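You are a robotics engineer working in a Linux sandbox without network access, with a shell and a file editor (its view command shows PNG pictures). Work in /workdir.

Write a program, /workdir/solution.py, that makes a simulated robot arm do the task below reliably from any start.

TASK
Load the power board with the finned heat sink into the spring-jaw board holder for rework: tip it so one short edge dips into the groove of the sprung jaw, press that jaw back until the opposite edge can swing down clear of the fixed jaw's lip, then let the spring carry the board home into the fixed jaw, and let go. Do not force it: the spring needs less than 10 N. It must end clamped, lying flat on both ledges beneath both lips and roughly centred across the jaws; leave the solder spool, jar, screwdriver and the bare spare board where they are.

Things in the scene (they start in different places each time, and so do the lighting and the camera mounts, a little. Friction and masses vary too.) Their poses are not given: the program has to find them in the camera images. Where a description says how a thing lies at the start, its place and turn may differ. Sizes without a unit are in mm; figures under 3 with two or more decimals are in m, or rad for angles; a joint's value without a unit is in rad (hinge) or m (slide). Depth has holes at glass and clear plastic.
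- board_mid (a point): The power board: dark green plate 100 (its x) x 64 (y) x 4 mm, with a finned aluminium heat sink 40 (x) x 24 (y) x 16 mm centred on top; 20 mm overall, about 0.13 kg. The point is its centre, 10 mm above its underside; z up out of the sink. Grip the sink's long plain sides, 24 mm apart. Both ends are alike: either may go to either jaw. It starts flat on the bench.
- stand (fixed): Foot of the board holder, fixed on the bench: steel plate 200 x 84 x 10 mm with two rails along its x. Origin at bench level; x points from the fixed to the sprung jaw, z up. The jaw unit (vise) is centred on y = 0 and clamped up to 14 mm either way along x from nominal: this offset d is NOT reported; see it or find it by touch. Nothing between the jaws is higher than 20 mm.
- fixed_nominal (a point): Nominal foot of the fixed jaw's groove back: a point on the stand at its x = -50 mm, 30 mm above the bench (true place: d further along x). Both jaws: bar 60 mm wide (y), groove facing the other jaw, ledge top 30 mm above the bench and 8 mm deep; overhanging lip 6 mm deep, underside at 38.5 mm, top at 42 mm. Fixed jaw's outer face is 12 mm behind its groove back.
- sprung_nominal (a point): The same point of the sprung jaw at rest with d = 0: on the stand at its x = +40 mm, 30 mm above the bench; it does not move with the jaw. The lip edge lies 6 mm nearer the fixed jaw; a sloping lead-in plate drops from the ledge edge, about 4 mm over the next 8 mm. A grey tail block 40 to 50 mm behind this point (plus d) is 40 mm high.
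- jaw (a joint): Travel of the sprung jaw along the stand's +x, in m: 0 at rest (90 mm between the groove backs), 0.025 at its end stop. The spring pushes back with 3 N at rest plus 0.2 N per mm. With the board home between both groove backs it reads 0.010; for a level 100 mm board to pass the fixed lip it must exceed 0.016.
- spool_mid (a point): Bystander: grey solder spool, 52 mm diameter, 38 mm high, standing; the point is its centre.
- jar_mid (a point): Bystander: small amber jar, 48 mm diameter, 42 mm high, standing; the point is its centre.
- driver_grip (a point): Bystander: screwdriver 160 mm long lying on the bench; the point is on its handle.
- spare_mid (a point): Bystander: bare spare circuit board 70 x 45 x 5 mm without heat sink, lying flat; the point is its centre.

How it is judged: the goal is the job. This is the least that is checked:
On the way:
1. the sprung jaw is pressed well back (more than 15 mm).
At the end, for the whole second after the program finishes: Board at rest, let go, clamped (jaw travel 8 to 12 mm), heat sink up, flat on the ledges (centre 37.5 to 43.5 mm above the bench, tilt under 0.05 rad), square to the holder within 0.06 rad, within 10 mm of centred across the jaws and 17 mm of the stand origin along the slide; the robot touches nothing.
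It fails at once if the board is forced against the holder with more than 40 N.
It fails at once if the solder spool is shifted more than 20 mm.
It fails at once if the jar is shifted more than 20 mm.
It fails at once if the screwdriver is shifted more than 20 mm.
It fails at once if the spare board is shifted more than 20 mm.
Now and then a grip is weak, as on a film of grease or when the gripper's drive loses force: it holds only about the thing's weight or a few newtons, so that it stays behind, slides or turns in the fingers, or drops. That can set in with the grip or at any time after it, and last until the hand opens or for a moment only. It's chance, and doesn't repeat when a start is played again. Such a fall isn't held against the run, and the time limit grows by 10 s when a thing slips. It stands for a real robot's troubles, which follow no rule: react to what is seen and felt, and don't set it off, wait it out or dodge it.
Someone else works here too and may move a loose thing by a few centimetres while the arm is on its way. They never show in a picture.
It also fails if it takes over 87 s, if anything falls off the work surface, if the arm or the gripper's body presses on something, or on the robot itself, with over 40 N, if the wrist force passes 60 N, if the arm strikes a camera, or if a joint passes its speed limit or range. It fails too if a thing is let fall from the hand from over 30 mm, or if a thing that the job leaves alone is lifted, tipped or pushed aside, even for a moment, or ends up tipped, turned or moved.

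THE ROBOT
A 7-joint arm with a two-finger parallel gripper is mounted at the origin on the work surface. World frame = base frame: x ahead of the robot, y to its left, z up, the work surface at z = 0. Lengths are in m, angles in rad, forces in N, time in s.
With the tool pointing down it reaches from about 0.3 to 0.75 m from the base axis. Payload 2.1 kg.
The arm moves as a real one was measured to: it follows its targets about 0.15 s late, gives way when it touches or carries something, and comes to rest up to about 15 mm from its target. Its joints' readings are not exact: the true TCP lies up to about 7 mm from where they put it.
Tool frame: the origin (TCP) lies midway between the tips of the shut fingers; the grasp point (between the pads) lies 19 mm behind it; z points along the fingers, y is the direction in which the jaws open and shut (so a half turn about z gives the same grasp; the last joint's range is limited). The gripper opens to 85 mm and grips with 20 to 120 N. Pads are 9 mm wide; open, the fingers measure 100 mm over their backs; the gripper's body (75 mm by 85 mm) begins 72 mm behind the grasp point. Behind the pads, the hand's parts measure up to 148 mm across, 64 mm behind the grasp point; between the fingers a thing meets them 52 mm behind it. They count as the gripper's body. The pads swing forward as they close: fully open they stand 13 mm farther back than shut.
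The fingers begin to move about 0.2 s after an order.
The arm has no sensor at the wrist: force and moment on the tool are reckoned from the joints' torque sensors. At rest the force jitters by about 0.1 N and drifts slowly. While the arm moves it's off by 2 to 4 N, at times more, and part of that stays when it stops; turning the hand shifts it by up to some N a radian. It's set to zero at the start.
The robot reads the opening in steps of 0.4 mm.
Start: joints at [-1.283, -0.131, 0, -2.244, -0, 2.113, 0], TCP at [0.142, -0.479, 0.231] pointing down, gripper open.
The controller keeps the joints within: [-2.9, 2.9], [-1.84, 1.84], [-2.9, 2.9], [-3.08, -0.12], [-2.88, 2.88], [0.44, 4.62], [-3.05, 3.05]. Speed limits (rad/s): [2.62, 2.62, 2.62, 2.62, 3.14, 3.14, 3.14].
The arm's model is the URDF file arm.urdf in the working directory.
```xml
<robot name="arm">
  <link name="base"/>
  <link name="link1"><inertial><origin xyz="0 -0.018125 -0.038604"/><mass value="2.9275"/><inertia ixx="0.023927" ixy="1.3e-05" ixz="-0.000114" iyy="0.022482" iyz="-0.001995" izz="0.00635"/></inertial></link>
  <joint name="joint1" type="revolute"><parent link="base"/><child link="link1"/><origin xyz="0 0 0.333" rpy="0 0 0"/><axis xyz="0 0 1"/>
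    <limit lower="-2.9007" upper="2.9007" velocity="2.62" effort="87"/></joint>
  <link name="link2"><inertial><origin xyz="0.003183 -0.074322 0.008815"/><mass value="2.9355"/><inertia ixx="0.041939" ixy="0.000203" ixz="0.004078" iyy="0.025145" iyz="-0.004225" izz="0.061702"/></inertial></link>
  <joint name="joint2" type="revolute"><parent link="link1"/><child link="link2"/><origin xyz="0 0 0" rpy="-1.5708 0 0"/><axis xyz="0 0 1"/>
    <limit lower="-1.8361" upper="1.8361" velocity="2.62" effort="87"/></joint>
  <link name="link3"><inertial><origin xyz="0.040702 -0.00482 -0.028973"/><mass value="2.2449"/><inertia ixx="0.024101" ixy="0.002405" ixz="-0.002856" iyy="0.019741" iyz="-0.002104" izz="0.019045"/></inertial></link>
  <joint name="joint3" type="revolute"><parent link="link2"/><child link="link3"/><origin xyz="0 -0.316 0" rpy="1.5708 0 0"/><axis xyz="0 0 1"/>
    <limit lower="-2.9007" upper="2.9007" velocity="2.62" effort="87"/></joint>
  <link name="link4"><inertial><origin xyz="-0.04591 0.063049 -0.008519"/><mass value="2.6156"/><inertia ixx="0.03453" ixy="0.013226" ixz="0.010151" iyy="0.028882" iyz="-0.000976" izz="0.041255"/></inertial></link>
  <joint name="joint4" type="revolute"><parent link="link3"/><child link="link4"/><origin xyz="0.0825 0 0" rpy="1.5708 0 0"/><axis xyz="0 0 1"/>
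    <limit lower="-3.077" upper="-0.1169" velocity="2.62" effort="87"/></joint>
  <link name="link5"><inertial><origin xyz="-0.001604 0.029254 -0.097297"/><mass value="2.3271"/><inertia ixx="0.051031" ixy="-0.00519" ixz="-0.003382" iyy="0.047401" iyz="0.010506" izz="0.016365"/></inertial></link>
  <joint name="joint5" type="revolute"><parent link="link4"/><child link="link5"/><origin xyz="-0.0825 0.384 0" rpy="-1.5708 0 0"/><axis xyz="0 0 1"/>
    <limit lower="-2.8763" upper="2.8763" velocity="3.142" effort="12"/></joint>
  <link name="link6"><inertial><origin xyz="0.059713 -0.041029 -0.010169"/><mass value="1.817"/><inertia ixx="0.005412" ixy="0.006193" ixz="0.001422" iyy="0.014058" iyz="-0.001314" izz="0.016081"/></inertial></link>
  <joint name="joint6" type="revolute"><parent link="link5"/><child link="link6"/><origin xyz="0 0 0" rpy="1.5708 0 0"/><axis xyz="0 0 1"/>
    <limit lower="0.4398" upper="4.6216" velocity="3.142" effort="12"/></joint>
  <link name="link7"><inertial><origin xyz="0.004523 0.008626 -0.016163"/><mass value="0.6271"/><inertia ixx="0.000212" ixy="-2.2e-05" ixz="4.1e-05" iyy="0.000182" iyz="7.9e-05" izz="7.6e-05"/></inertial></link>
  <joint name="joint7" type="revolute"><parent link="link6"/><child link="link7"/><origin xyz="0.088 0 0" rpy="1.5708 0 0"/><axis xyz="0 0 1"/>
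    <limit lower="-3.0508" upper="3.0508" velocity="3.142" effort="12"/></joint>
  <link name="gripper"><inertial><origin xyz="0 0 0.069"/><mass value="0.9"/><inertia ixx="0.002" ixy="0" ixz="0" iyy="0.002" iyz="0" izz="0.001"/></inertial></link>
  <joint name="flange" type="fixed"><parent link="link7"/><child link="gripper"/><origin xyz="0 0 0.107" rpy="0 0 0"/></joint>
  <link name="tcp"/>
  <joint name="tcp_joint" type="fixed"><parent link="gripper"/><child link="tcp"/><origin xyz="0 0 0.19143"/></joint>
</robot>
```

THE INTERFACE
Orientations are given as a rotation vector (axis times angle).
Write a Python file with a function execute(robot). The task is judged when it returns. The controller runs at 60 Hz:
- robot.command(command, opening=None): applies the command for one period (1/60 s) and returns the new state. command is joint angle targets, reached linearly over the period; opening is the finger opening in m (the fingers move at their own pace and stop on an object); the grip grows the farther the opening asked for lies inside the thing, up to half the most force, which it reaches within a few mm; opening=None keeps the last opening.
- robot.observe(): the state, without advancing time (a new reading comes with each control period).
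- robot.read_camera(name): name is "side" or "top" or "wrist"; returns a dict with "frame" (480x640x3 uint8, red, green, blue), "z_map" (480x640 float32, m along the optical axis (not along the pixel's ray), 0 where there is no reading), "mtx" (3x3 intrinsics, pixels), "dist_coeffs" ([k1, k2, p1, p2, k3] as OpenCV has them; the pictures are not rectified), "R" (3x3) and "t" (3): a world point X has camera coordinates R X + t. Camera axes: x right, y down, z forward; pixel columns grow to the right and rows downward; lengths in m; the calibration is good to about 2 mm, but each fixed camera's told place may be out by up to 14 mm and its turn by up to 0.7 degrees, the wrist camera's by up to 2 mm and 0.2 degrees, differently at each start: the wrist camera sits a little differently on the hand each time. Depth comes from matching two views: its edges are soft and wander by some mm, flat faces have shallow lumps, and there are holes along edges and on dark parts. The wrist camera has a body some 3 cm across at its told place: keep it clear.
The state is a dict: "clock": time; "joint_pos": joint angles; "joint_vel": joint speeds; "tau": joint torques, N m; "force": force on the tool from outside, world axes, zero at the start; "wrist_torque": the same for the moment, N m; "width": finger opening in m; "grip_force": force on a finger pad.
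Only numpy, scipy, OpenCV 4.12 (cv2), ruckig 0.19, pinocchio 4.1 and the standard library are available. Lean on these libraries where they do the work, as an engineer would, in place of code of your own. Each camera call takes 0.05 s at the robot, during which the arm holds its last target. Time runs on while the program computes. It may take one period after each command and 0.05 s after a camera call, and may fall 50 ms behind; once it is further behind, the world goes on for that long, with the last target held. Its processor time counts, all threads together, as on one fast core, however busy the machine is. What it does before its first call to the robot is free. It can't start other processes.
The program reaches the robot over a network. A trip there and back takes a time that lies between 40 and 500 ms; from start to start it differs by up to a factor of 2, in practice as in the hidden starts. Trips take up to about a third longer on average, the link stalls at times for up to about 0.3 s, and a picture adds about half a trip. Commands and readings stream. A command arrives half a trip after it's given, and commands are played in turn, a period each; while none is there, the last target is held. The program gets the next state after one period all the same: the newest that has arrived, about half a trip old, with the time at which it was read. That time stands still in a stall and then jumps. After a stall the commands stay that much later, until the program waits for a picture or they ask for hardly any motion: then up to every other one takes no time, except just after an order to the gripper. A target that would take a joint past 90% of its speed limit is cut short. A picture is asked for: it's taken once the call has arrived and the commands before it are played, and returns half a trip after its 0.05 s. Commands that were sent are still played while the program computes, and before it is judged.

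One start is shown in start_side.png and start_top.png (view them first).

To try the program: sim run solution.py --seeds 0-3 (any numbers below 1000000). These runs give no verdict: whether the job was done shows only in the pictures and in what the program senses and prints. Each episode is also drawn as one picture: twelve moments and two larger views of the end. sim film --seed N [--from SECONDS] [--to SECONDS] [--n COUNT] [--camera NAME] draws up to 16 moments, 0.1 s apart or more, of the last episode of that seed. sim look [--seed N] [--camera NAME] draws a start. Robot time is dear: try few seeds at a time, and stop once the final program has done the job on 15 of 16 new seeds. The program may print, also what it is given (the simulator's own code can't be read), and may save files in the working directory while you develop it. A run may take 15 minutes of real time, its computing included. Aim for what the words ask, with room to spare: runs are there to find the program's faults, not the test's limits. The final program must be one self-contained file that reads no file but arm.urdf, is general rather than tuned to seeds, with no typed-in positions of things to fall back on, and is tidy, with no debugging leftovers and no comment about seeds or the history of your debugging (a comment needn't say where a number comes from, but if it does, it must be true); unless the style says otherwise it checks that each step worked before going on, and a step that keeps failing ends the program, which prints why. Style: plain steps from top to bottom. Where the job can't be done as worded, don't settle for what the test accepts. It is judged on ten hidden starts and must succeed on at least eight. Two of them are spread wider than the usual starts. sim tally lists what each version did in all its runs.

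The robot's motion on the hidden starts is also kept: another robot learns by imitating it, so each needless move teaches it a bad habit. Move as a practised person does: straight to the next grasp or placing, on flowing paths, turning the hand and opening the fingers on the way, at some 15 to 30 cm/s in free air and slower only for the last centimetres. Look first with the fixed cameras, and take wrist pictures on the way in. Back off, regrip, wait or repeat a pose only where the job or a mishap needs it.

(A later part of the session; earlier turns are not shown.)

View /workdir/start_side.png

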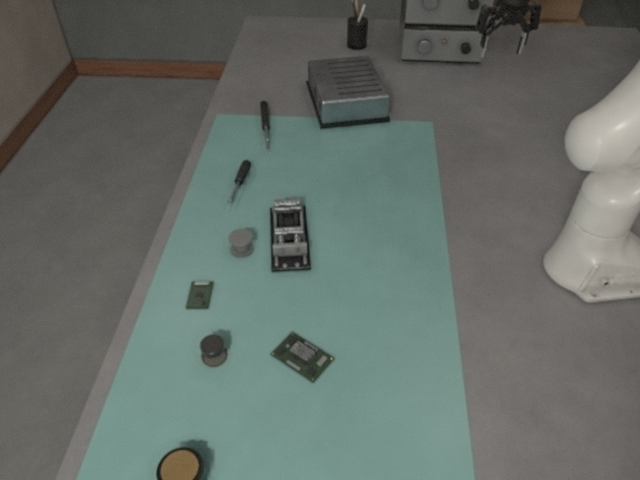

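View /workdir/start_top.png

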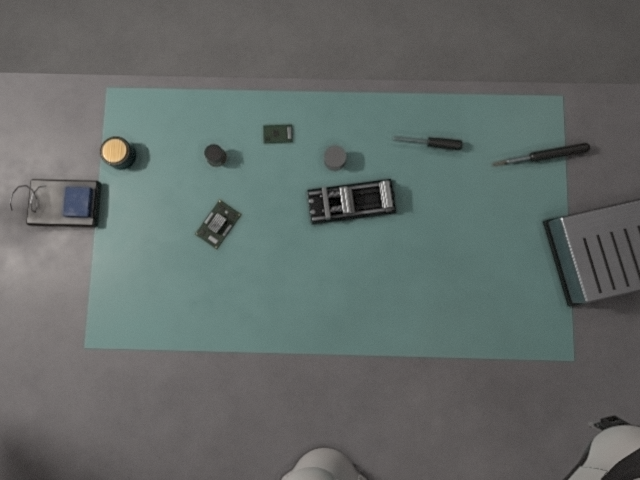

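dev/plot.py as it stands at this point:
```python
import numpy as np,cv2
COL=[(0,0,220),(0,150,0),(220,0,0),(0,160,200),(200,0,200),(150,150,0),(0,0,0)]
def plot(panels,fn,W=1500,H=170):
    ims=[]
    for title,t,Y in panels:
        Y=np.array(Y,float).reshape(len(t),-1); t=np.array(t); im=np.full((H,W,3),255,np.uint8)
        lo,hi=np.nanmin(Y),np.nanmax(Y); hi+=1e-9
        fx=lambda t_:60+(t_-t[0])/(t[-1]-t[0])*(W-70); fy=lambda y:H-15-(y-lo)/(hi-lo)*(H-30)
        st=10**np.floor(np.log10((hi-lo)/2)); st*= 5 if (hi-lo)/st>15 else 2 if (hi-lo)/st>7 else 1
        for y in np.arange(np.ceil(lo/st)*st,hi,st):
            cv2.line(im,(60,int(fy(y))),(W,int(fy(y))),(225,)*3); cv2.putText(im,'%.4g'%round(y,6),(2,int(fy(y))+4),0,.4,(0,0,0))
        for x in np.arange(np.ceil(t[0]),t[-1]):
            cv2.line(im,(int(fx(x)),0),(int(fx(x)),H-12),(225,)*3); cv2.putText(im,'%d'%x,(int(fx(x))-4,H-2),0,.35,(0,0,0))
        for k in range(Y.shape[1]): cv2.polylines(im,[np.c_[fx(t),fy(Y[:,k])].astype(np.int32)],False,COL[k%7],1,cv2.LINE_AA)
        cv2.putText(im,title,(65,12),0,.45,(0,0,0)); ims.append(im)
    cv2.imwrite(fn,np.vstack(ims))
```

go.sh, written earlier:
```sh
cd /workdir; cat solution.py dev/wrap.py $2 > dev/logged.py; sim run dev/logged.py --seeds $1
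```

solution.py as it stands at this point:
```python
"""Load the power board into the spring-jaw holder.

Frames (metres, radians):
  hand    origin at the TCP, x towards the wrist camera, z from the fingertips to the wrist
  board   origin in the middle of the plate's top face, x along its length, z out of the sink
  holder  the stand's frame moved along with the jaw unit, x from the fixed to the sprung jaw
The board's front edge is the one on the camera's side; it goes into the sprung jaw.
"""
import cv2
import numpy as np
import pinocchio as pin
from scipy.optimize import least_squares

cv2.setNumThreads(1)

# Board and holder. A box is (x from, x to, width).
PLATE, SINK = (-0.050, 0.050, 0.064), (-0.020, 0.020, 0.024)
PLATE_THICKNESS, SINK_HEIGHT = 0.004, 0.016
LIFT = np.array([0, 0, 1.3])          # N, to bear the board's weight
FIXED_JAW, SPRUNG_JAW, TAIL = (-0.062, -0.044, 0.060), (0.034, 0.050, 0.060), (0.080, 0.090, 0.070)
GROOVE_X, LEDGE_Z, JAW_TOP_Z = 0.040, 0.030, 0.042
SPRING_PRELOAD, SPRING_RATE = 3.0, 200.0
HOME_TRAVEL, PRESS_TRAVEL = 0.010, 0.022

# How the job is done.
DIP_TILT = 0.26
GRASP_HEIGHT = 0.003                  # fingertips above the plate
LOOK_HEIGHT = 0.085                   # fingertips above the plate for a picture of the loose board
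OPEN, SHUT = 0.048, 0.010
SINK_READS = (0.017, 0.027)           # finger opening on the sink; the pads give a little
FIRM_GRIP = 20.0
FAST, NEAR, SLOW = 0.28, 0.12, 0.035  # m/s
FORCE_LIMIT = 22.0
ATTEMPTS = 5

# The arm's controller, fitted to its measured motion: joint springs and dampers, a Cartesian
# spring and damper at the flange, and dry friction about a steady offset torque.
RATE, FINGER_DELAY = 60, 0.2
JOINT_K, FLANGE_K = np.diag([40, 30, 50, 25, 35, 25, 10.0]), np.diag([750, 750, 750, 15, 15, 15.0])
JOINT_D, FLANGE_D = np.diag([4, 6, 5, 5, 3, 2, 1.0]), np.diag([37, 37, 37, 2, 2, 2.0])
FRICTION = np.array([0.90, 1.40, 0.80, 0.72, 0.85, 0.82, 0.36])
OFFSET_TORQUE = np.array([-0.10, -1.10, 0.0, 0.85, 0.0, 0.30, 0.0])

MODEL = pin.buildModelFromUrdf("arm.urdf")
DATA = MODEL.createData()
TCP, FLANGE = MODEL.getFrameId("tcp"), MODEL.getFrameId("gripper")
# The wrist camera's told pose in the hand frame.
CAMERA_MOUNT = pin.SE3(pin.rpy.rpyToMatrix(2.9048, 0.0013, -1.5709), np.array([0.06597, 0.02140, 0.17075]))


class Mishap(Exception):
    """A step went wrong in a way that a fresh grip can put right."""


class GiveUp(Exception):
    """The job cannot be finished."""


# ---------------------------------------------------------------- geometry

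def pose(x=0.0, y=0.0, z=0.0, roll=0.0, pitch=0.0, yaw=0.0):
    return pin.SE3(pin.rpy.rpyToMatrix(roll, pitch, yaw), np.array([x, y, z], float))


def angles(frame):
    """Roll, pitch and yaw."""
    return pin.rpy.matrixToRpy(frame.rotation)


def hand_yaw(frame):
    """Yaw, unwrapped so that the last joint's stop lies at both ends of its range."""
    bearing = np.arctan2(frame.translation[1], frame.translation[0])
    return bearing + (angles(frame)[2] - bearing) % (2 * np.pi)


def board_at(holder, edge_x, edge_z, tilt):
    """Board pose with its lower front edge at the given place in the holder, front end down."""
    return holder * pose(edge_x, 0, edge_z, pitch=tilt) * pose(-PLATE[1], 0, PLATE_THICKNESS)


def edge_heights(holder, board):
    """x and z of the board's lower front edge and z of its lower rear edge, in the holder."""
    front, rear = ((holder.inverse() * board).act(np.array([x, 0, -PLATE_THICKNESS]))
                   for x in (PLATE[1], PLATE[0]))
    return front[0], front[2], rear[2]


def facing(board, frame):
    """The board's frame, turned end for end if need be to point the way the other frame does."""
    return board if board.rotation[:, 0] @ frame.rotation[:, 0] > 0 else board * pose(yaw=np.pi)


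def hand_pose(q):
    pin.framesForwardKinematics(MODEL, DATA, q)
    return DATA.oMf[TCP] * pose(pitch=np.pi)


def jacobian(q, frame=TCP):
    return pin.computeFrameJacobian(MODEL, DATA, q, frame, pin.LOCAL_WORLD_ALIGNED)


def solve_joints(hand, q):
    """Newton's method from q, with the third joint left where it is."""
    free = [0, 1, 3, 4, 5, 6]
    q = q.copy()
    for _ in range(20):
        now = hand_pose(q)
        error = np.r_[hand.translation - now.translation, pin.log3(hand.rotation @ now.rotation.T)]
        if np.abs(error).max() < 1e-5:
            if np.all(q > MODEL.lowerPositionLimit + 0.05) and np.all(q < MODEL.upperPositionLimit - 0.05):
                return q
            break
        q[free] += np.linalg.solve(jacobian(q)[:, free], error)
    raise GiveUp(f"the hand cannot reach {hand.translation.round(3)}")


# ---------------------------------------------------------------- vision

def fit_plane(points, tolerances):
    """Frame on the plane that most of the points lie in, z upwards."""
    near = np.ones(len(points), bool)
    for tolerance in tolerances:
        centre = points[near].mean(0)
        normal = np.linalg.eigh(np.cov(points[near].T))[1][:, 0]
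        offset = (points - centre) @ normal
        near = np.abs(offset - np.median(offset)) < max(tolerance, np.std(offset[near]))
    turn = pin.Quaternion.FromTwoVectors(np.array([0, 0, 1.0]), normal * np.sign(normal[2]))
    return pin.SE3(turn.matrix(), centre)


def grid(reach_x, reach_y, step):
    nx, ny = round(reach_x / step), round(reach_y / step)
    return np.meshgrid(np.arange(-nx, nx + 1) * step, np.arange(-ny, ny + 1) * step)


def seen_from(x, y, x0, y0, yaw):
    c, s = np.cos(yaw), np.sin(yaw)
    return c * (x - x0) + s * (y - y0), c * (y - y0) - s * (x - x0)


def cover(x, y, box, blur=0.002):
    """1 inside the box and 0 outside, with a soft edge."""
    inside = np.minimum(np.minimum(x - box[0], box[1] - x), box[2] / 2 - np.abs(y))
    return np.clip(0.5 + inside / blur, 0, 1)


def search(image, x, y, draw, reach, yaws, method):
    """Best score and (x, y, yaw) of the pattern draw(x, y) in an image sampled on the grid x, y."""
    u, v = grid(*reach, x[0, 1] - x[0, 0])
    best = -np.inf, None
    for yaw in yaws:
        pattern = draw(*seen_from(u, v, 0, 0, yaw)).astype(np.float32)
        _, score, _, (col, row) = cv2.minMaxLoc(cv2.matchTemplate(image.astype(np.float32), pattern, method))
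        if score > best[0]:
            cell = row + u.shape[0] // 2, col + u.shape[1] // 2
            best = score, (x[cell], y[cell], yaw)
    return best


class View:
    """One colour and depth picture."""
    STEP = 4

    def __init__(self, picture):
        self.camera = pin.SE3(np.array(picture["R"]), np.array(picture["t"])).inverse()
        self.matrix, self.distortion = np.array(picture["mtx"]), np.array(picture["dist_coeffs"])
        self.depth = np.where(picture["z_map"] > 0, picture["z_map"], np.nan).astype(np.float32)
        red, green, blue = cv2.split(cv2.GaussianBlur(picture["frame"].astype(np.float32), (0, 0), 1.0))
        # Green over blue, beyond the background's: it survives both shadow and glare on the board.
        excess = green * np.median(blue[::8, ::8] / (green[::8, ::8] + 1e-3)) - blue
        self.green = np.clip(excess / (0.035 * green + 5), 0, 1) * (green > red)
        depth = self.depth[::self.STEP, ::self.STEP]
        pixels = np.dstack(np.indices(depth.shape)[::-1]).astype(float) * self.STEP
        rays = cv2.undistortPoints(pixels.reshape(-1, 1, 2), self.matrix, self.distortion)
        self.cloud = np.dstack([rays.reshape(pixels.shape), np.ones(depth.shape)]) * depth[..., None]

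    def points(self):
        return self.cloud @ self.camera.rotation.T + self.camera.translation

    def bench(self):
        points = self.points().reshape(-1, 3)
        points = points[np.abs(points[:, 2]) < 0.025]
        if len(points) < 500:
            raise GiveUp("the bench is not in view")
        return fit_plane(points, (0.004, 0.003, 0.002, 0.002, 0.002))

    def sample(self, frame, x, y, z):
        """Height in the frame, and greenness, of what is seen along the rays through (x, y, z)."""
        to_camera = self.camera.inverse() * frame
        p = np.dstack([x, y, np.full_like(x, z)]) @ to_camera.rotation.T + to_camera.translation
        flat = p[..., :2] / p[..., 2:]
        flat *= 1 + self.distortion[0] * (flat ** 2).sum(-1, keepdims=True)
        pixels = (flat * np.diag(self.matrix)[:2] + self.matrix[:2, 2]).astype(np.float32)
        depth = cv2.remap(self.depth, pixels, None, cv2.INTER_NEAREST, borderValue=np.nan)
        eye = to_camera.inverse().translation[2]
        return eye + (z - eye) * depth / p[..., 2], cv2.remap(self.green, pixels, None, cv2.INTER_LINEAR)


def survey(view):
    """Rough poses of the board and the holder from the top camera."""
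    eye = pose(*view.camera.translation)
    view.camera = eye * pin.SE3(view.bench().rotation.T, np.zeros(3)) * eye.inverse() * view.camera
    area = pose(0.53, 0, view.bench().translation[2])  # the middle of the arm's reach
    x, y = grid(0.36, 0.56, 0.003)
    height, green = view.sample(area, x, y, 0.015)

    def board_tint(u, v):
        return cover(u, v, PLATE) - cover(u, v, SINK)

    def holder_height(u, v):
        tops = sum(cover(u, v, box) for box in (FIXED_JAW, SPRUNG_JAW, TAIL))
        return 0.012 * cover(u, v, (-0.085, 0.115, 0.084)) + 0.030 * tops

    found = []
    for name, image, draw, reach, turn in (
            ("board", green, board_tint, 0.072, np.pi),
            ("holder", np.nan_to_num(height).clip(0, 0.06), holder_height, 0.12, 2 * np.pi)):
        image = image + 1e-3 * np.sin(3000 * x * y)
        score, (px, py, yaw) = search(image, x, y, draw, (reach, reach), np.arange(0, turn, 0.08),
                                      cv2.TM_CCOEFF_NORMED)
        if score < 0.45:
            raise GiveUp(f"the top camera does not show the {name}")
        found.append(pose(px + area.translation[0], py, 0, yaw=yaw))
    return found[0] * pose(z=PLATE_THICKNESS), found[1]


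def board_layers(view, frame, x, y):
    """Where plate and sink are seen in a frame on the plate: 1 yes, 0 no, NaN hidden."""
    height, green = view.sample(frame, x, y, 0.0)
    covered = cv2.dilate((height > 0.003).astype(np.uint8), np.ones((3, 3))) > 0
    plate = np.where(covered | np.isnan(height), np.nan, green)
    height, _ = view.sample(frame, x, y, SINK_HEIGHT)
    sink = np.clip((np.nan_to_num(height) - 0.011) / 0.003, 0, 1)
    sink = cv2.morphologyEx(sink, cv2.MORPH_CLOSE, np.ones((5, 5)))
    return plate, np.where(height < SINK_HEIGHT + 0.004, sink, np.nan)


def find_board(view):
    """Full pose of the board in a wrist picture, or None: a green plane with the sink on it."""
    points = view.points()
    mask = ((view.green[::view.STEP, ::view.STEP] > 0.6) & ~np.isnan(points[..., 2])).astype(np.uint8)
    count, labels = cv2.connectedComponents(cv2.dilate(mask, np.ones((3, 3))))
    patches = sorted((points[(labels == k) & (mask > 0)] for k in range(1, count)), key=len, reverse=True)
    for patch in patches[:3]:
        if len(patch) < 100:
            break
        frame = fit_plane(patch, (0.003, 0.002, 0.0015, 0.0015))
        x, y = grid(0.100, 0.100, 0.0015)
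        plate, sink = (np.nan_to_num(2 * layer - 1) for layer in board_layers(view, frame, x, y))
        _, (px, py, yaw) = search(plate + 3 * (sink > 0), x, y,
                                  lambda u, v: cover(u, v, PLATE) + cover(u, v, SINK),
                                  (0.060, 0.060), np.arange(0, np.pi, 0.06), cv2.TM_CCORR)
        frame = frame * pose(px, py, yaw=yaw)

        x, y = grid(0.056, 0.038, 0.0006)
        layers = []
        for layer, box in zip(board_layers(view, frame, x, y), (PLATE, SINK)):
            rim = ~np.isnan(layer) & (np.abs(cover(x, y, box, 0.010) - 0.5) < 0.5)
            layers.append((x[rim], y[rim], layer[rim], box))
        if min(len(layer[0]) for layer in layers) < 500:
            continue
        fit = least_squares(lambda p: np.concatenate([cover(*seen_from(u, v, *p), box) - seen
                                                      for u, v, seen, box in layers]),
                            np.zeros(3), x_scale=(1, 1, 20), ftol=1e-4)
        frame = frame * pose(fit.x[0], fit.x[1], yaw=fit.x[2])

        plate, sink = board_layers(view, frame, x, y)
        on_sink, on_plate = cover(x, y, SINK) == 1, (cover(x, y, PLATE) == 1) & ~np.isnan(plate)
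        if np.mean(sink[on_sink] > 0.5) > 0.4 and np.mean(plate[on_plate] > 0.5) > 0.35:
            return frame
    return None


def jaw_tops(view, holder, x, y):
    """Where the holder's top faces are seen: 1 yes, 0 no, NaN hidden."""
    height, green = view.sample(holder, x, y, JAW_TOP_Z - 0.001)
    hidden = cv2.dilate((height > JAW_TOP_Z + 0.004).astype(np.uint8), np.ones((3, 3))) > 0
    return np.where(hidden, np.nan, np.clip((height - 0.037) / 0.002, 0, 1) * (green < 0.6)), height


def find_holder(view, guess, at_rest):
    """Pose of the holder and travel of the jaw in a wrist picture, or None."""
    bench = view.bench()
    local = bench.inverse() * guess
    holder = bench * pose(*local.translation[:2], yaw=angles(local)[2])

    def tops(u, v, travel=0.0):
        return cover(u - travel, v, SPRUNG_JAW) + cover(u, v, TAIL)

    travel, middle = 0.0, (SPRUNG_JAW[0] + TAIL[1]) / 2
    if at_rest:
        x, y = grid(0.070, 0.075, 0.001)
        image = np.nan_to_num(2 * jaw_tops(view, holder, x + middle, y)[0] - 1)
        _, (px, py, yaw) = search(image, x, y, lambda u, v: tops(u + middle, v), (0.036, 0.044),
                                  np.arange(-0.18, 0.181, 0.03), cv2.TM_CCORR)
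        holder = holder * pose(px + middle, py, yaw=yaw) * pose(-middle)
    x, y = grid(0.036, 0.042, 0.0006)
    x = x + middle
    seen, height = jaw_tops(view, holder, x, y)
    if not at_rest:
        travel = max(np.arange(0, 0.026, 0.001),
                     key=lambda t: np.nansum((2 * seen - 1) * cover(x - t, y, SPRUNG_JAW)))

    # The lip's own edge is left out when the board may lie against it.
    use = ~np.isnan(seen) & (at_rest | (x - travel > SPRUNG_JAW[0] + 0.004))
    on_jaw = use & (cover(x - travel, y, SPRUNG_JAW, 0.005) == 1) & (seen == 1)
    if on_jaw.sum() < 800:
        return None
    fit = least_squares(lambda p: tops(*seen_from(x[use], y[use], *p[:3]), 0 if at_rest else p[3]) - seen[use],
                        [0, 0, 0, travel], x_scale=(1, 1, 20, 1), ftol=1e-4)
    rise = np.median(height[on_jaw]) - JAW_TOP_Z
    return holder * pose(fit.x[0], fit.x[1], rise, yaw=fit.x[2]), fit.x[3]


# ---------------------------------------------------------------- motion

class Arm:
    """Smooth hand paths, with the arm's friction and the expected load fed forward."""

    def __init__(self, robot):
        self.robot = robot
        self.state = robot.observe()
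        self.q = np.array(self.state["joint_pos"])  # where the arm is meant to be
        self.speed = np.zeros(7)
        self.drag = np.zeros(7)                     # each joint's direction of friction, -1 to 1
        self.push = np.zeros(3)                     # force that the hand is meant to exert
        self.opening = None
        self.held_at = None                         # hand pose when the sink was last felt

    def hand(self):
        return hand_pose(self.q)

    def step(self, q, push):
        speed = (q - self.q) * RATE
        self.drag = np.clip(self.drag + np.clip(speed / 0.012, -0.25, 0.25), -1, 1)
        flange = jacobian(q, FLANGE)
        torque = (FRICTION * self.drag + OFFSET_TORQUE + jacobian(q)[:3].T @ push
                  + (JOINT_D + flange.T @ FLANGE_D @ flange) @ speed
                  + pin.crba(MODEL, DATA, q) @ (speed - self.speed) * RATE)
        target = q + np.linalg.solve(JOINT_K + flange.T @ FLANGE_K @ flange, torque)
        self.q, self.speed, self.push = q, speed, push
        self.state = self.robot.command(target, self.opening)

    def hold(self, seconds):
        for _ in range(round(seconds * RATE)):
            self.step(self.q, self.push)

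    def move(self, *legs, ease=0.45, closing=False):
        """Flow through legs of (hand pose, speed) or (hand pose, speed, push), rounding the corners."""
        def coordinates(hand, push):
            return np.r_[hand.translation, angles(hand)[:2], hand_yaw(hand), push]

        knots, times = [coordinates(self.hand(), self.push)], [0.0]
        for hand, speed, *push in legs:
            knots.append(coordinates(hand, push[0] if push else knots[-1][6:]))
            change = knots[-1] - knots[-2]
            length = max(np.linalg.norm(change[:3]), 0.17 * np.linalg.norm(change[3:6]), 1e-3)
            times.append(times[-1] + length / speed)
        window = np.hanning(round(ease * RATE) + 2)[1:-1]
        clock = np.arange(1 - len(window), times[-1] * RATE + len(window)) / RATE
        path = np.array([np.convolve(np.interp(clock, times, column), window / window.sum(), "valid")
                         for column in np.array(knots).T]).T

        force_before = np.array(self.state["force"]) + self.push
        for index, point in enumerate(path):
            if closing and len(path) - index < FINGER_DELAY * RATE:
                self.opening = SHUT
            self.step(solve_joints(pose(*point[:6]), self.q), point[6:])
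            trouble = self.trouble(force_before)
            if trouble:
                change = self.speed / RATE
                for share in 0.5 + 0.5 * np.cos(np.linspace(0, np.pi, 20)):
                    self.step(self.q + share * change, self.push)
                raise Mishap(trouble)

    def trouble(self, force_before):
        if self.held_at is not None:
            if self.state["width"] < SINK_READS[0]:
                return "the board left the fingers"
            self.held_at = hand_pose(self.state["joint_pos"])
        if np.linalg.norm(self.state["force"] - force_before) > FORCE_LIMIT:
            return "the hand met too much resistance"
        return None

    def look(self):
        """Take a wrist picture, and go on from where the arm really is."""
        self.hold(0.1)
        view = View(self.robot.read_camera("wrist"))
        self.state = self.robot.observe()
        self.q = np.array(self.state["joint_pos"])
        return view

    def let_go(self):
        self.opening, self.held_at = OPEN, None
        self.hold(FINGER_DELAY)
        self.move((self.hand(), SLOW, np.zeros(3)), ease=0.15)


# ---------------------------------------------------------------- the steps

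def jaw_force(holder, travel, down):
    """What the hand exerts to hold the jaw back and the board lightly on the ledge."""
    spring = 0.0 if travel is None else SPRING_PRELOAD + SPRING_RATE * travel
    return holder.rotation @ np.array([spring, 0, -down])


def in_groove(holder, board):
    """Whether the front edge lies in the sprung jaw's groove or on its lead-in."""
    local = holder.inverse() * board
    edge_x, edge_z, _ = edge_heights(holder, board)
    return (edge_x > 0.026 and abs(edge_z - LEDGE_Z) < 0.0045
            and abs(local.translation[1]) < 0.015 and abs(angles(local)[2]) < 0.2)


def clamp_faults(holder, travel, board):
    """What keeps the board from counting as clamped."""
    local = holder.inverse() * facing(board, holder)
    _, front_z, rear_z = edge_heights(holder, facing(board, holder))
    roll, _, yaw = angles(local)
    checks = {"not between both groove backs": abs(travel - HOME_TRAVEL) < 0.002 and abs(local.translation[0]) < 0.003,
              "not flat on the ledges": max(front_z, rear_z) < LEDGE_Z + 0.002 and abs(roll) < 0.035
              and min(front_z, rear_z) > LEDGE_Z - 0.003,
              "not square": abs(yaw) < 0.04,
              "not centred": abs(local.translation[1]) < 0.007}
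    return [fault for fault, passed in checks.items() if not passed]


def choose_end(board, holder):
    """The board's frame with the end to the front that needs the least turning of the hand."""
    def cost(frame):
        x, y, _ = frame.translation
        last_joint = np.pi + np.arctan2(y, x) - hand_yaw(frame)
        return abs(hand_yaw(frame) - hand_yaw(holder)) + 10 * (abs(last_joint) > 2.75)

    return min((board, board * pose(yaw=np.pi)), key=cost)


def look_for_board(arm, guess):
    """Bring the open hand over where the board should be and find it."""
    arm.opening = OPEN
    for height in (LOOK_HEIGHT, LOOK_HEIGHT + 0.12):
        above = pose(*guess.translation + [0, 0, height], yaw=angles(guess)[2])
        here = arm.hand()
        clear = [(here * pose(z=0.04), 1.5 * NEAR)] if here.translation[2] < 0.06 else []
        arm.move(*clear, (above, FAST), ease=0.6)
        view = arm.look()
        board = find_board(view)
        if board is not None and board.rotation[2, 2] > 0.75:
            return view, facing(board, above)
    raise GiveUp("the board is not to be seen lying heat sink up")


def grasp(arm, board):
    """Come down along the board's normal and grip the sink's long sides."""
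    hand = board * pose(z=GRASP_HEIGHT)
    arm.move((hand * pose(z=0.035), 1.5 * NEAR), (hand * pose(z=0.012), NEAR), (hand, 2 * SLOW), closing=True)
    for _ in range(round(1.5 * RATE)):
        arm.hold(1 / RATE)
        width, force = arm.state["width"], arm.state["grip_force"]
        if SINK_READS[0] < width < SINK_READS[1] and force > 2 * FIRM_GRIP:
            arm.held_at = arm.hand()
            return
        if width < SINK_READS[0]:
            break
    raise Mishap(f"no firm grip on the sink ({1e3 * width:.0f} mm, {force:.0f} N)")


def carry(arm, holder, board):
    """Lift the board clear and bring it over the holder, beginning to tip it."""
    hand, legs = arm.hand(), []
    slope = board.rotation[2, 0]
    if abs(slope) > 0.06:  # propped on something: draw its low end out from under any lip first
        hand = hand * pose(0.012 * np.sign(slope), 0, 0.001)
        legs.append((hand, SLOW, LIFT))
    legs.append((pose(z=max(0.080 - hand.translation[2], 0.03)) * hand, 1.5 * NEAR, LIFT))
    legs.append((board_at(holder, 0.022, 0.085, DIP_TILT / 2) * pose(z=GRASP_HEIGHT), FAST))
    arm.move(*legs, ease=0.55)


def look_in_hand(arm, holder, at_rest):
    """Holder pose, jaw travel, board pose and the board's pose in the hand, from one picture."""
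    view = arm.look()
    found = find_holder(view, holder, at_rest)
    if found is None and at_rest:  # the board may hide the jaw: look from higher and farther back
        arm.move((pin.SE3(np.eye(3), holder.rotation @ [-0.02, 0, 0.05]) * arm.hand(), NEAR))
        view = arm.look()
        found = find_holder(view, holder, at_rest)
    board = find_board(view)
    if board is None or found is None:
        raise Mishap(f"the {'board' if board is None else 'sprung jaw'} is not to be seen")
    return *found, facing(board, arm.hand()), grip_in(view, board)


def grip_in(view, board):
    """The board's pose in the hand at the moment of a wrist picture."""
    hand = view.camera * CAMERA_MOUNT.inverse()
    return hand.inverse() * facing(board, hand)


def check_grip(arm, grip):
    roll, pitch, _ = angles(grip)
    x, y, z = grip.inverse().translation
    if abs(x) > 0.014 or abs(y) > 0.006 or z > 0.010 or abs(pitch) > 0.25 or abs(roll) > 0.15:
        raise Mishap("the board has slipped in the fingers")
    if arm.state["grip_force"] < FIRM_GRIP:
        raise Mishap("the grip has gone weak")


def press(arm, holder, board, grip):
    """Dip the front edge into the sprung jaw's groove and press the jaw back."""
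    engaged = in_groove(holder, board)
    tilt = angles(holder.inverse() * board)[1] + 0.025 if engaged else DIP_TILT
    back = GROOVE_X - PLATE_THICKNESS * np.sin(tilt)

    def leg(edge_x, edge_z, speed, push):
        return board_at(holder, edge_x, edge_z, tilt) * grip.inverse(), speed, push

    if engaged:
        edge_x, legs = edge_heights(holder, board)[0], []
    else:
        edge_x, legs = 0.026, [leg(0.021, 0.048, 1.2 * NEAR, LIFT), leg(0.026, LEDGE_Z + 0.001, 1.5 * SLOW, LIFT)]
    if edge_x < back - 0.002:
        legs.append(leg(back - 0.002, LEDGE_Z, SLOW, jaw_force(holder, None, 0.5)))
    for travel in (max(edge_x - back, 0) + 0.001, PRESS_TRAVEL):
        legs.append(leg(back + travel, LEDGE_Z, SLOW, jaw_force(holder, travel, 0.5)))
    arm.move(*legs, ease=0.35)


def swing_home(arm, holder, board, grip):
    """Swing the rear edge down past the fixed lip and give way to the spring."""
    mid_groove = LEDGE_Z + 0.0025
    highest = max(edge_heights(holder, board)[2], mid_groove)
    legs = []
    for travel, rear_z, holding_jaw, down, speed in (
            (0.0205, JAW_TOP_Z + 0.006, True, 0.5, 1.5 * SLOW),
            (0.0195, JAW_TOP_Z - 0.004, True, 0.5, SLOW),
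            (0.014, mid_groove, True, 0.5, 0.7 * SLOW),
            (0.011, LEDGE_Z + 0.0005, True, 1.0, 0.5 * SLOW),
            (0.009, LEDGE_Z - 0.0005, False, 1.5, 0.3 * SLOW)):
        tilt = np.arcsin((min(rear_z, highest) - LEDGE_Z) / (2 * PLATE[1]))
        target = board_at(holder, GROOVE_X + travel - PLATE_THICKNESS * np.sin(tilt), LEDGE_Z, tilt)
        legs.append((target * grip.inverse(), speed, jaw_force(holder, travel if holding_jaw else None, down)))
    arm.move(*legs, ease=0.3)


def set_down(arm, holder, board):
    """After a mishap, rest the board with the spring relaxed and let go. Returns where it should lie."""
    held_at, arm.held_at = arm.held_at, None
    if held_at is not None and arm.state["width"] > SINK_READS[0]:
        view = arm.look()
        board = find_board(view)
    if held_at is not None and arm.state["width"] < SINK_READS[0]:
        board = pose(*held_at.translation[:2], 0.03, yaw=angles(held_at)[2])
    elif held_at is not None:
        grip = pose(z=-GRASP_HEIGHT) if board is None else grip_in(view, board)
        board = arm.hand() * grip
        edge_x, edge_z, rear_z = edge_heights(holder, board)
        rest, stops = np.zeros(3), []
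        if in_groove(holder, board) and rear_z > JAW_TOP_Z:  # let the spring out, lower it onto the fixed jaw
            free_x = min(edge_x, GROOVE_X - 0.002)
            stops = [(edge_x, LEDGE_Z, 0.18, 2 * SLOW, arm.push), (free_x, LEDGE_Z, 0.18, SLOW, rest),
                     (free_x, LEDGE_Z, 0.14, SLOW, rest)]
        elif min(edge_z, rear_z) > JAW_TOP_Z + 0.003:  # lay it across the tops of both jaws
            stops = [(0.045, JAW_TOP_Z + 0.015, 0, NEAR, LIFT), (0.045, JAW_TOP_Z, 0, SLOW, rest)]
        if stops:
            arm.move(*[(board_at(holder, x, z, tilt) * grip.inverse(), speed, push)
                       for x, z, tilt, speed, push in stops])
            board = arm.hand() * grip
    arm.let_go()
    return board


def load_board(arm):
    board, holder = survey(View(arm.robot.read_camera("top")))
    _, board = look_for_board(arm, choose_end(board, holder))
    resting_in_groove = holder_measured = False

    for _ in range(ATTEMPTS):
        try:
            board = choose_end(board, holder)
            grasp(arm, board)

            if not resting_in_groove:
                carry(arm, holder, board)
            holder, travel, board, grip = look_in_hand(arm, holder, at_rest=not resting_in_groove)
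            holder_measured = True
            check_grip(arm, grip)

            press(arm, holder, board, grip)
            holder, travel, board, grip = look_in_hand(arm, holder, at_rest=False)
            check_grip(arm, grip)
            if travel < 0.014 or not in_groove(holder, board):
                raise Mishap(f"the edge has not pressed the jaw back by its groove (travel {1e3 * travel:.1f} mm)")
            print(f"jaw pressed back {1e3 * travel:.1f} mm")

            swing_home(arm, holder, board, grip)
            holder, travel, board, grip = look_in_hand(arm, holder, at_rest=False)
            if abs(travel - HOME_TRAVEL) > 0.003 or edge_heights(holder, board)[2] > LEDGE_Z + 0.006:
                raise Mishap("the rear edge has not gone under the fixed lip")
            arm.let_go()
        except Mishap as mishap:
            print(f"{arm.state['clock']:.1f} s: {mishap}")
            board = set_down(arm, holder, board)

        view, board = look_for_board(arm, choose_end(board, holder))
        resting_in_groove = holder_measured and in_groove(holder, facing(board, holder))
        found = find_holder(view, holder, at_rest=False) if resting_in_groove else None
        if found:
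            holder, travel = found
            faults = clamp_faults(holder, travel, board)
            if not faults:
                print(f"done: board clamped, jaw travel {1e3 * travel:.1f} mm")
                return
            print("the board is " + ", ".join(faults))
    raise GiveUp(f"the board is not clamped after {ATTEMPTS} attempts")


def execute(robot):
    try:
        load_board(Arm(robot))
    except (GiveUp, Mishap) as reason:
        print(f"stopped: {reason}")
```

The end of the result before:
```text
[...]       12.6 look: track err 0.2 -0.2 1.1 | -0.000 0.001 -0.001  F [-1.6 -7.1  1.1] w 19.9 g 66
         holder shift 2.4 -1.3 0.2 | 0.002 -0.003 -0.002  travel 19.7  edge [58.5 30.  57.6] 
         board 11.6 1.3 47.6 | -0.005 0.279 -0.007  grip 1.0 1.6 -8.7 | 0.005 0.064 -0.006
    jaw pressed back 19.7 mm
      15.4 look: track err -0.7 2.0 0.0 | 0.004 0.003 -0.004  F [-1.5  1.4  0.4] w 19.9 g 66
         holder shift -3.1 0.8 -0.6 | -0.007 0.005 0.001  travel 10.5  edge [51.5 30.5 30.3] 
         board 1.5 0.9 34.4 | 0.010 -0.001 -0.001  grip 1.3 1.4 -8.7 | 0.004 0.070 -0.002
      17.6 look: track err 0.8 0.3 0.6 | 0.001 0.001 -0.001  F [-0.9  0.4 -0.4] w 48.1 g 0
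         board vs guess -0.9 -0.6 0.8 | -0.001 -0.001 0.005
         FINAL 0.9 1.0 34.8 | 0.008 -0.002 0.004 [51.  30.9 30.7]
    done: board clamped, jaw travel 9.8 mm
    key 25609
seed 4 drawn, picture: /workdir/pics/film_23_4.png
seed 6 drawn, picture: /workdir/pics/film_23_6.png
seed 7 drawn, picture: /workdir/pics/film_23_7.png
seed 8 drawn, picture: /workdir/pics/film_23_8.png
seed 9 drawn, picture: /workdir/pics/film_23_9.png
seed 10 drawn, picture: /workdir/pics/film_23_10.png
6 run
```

```bash
cd /workdir; cat > dev/grip.py <<'E'
import sys,pickle; sys.path.insert(0,'.');sys.path.insert(0,'dev')
from solution import *; from plot import plot
P=[]
for k in sys.argv[1:]:
    LOG,PICS=pickle.load(open(f'data/run{k}.pkl','rb'))
    t=np.array([l[2]['clock'] for l in LOG])
    P.append((k+' width,grip,z',t,np.array([[min(50,l[2]['width']*1e3),l[2]['grip_force'],min(100,1e3*hand_pose(l[2]['joint_pos']).translation[2])] for l in LOG])))
    P.append(('F',t,np.array([l[2]['force'] for l in LOG])))
plot(P,'pics/a.png',H=200)
E
python3 dev/grip.py 63676 30801 25609
```

View /workdir/pics/a.png

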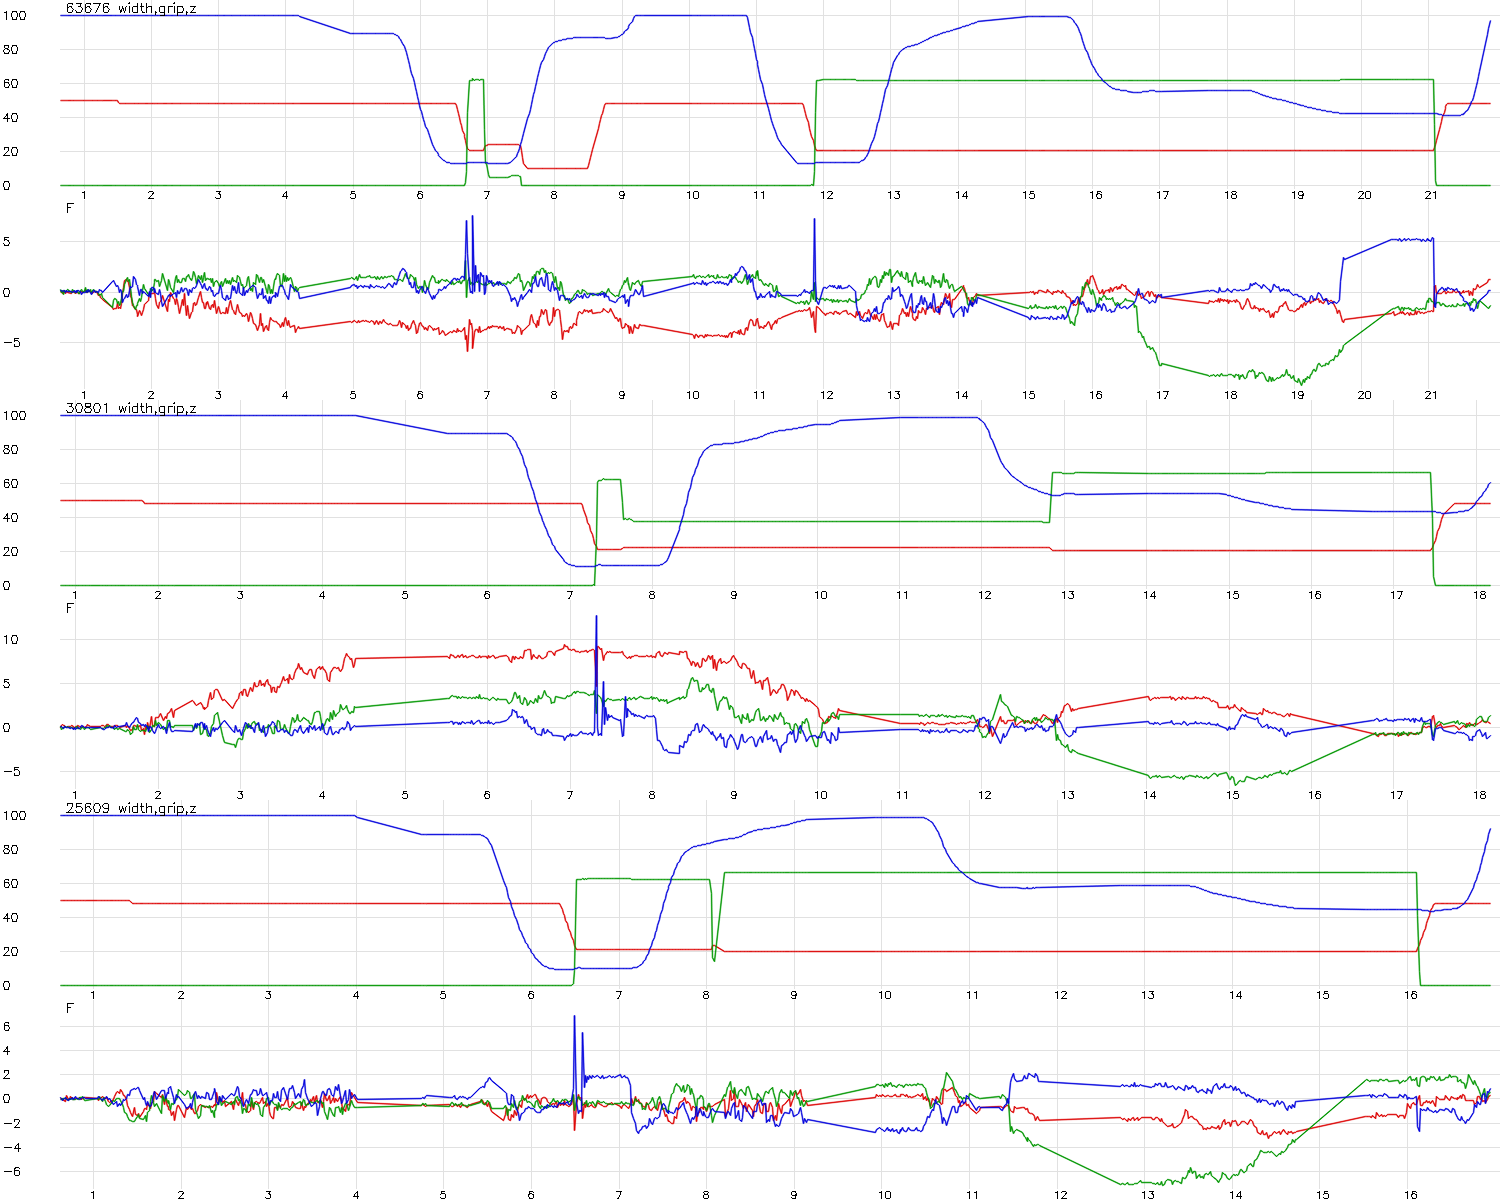

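```bash
cd /workdir; python3 - <<'E'
exec(open('dev/ed.py').read())
rep("FIRM_GRIP = 20.0\n","FIRM_GRIP = 45.0                      # N; a sound grip reads about 60\n")
rep("force > 2 * FIRM_GRIP","force > FIRM_GRIP")
rep('''def check_grip(arm, grip):''','''def check_grip(grip):''')
rep('''    if arm.state["grip_force"] < FIRM_GRIP:
        raise Mishap("the grip has gone weak")
''','')
rep('''            holder_measured = True
            check_grip(arm, grip)
''','''            holder_measured = True
            check_grip(grip)
            if arm.state["grip_force"] < FIRM_GRIP:
                raise Mishap("the grip has gone too weak to press with")
''')
rep("check_grip(arm, grip)","check_grip(grip)")
E
cat > dev/fault.py <<'E'
FS={'n':None,'done':False}
def arm_fault(name):
    f=globals()[name]
    def g(*a,**k):
        if FS['n'] is None: FS['n']=0
        return f(*a,**k)
    globals()[name]=g
arm_fault(WHERE)
def FAULT(s,o):
    if FS['n'] is None or FS['done']: return o
    FS['n']+=1
    if o==OPEN: FS['done']=True;return o
    if FS['n']>DELAY*60:
        st=s.r.observe()
        if FS['n']%30==0: print('       fault g %.1f w %.1f'%(st['grip_force'],st['width']*1e3))
        if FS['n']>(DELAY+DUR)*60: FS['done']=True;return o
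        return WEAK
    return o
E
f(){ echo "WHERE='$2';DELAY=$3;WEAK=$4;DUR=$5" > dev/mode.py; bash dev/go.sh $1 "dev/mode.py dev/fault.py"; }
f 11 press 0.5 0.0239 99; f 12 swing_home 0.1 0.0239 99
```

```text
seed 11: ran (26.04 s, 0.92 s of it while the program computed)
  peaks (forces smoothed over 0.04 s; joint_speed as a share of its limit): {'wrist_N': 7.3, 'joint_speed': 0.46}
  printed:
      4.7 look: track err 1.8 -0.0 0.7 | 0.002 -0.002 -0.001  F [ 2.  -0.5  0.7] w 48.1 g 0
         board vs guess -12.9 -9.7 2.6 | -0.005 0.017 0.008
      9.1 look: track err -0.1 0.5 0.8 | 0.000 0.000 -0.004  F [-1.   0.7 -0.3] w 20.6 g 62
         holder shift 0.8 -12.9 1.8 | -0.014 0.001 0.062  travel 0.0  edge [23.  82.4 95.6] 
         board -26.0 13.1 93.0 | 0.012 0.133 -0.059  grip 1.3 -0.6 -4.5 | -0.003 0.003 0.005
           fault g 62.0 w 20.6
           fault g 1.6 w 24.1
           fault g 2.0 w 24.1
      11.7 look: track err 8.2 -1.1 2.7 | -0.006 -0.012 0.000  F [-0.2 -0.9  0.1] w 24.1 g 1
         holder shift 2.0 -0.9 -0.2 | 0.005 -0.003 0.003  travel 0.5  edge [37.8 30.1 76.4] 
         board -4.7 0.1 56.8 | -0.001 0.481 -0.005  grip -24.4 -0.6 -1.7 | 0.008 0.232 0.006
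    11.7 s: the board has slipped in the fingers
      12.4 look: track err 8.9 -0.4 3.4 | -0.002 -0.010 0.001  F [0.3 1.2 1.3] w 24.1 g 0
           fault g 0.0 w 24.1
           fault g 0.0 w 24.1
      15.7 look: track err -0.3 1.4 0.7 | 0.002 -0.002 0.002  F [-0.7  0.4  1.1] w 48.1 g 0
         board vs guess -2.5 0.2 0.1 | -0.004 0.010 0.003
         FINAL -9.5 0.1 41.4 | 0.005 0.144 0.012 [39.4 30.2 44.6]
    the board is not between both groove backs, not flat on the ledges
      18.2 look: track err 0.0 -0.5 0.6 | -0.000 -0.000 -0.001  F [-0.9 -0.1  2.7] w 20.6 g 61
         holder shift 2.4 1.4 -0.0 | 0.006 -0.005 0.008  travel 0.4  edge [40.1 30.  44.4] 
         board -8.8 -1.9 41.1 | -0.000 0.145 0.003  grip 2.9 -0.5 -3.5 | 0.000 -0.004 0.000
      20.0 look: track err 0.3 -1.3 0.7 | -0.003 -0.000 -0.003  F [-2.5 -6.9  0.8] w 20.6 g 61
         holder shift 1.3 -0.7 0.0 | 0.000 -0.001 0.000  travel 20.6  edge [60.1 30.1 48. ] 
         board 11.6 -0.7 43.0 | -0.004 0.181 -0.003  grip 2.7 -0.5 -3.5 | -0.001 0.006 0.001
    jaw pressed back 20.6 mm
      22.3 look: track err 0.1 0.2 0.4 | 0.002 0.001 -0.003  F [-1.7  1.   2.1] w 20.6 g 61
         holder shift -2.3 0.2 -0.2 | -0.005 0.003 0.001  travel 10.3  edge [51.6 30.5 30.3] 
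         board 1.5 -0.2 34.4 | 0.005 -0.002 0.000  grip 3.0 -0.6 -3.6 | -0.002 0.012 0.005
      24.5 look: track err 0.2 1.0 1.1 | 0.001 0.000 -0.001  F [-1.4  0.4  0.2] w 48.1 g 0
         board vs guess -1.3 -1.2 0.7 | 0.003 -0.003 -0.002
         FINAL 1.1 -0.5 34.7 | 0.009 -0.007 0.007 [51.1 31.1 30.4]
    done: board clamped, jaw travel 10.0 mm
    key 58266
seed 11 drawn, picture: /workdir/pics/film_24_11.png
1 run
seed 12: ran (29.35 s, 1.04 s of it while the program computed)
  peaks (forces smoothed over 0.04 s; joint_speed as a share of its limit): {'wrist_N': 7.61, 'joint_speed': 0.41}
  printed:
      4.5 look: track err -0.9 -1.0 0.1 | -0.002 0.002 -0.001  F [-0.1 -0.7 -0.1] w 48.1 g 0
         board vs guess -11.5 -0.1 4.5 | 0.007 0.018 0.078
      9.0 look: track err -0.0 -0.2 0.3 | 0.000 0.001 -0.005  F [-1.7  2.  -1. ] w 20.2 g 61
         holder shift 2.3 -13.7 4.1 | -0.009 0.006 0.038  travel 0.0  edge [21.4 79.4 91.7] 
         board -27.7 14.0 89.6 | 0.008 0.123 -0.045  grip 1.9 0.3 -4.8 | -0.001 -0.002 -0.002
      11.6 look: track err 0.3 -0.5 0.9 | -0.002 0.000 -0.001  F [-3.4 -7.4  0.1] w 20.2 g 61
         holder shift 2.6 -1.1 -0.2 | 0.003 -0.003 -0.001  travel 19.8  edge [58.2 30.1 57.9] 
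         board 11.3 0.9 47.8 | -0.005 0.282 -0.004  grip 1.4 0.4 -4.8 | 0.001 0.016 -0.006
    jaw pressed back 19.8 mm
           fault g 61.5 w 20.2
           fault g 0.0 w 24.1
           fault g 0.0 w 24.1
           fault g 0.4 w 24.1
      14.2 look: track err 0.3 1.3 -1.3 | 0.003 -0.003 -0.003  F [-1.2  1.5  0.9] w 24.1 g 1
         holder shift -3.5 0.1 0.1 | -0.007 0.004 0.003  travel 0.7  edge [55.1 24.3 36.5] 
         board 7.5 -11.0 30.5 | 1.537 0.123 0.213  grip 5.6 -11.6 -6.8 | 1.534 0.153 0.212
    14.2 s: the rear edge has not gone under the fixed lip
      15.0 look: track err -0.0 0.2 -0.2 | 0.000 0.000 -0.000  F [-0.9  1.5  2.2] w 24.1 g 1
      17.0 look: track err 0.6 -0.1 0.1 | 0.001 0.001 -0.001  F [-1.1  0.8  0.4] w 48.1 g 0
         board vs guess -53.4 -2.0 0.4 | 0.003 -0.002 0.004
      20.5 look: track err 0.4 1.3 0.6 | 0.003 -0.001 0.000  F [-0.1  1.5 -0.7] w 20.6 g 61
         holder shift 0.5 0.8 0.2 | 0.004 -0.000 -0.000  travel 0.0  edge [23.6 83.5 97. ] 
         board -25.4 1.3 94.2 | -0.003 0.136 -0.004  grip 1.8 0.4 -4.4 | -0.001 0.006 -0.004
      23.2 look: track err 0.4 -0.4 0.9 | -0.002 0.000 -0.002  F [-3.2 -6.4  0.4] w 20.6 g 61
         holder shift 3.0 -1.0 -0.2 | 0.003 -0.004 -0.002  travel 19.5  edge [58.  30.  57.8] 
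         board 11.1 0.7 47.7 | -0.003 0.282 -0.003  grip 1.4 0.4 -4.4 | 0.002 0.024 -0.007
    jaw pressed back 19.5 mm
      25.8 look: track err -1.4 1.2 0.7 | 0.003 0.003 -0.003  F [-3.5  0.7  2.3] w 20.6 g 61
         holder shift -3.6 0.7 0.0 | -0.007 0.004 -0.001  travel 10.3  edge [51.2 30.4 30.4] 
         board 1.2 0.3 34.4 | 0.010 -0.000 -0.003  grip 1.6 0.4 -4.5 | 0.002 0.030 -0.009
      27.8 look: track err 0.5 0.4 0.4 | 0.001 0.001 -0.001  F [-1.   1.1 -0.5] w 48.1 g 0
         board vs guess -0.9 -0.9 0.7 | -0.003 -0.001 0.005
         FINAL 1.1 0.3 34.8 | 0.006 -0.002 0.005 [51.1 30.9 30.6]
    done: board clamped, jaw travel 10.1 mm
    key 93665
seed 12 drawn, picture: /workdir/pics/film_25_12.png
1 run
```

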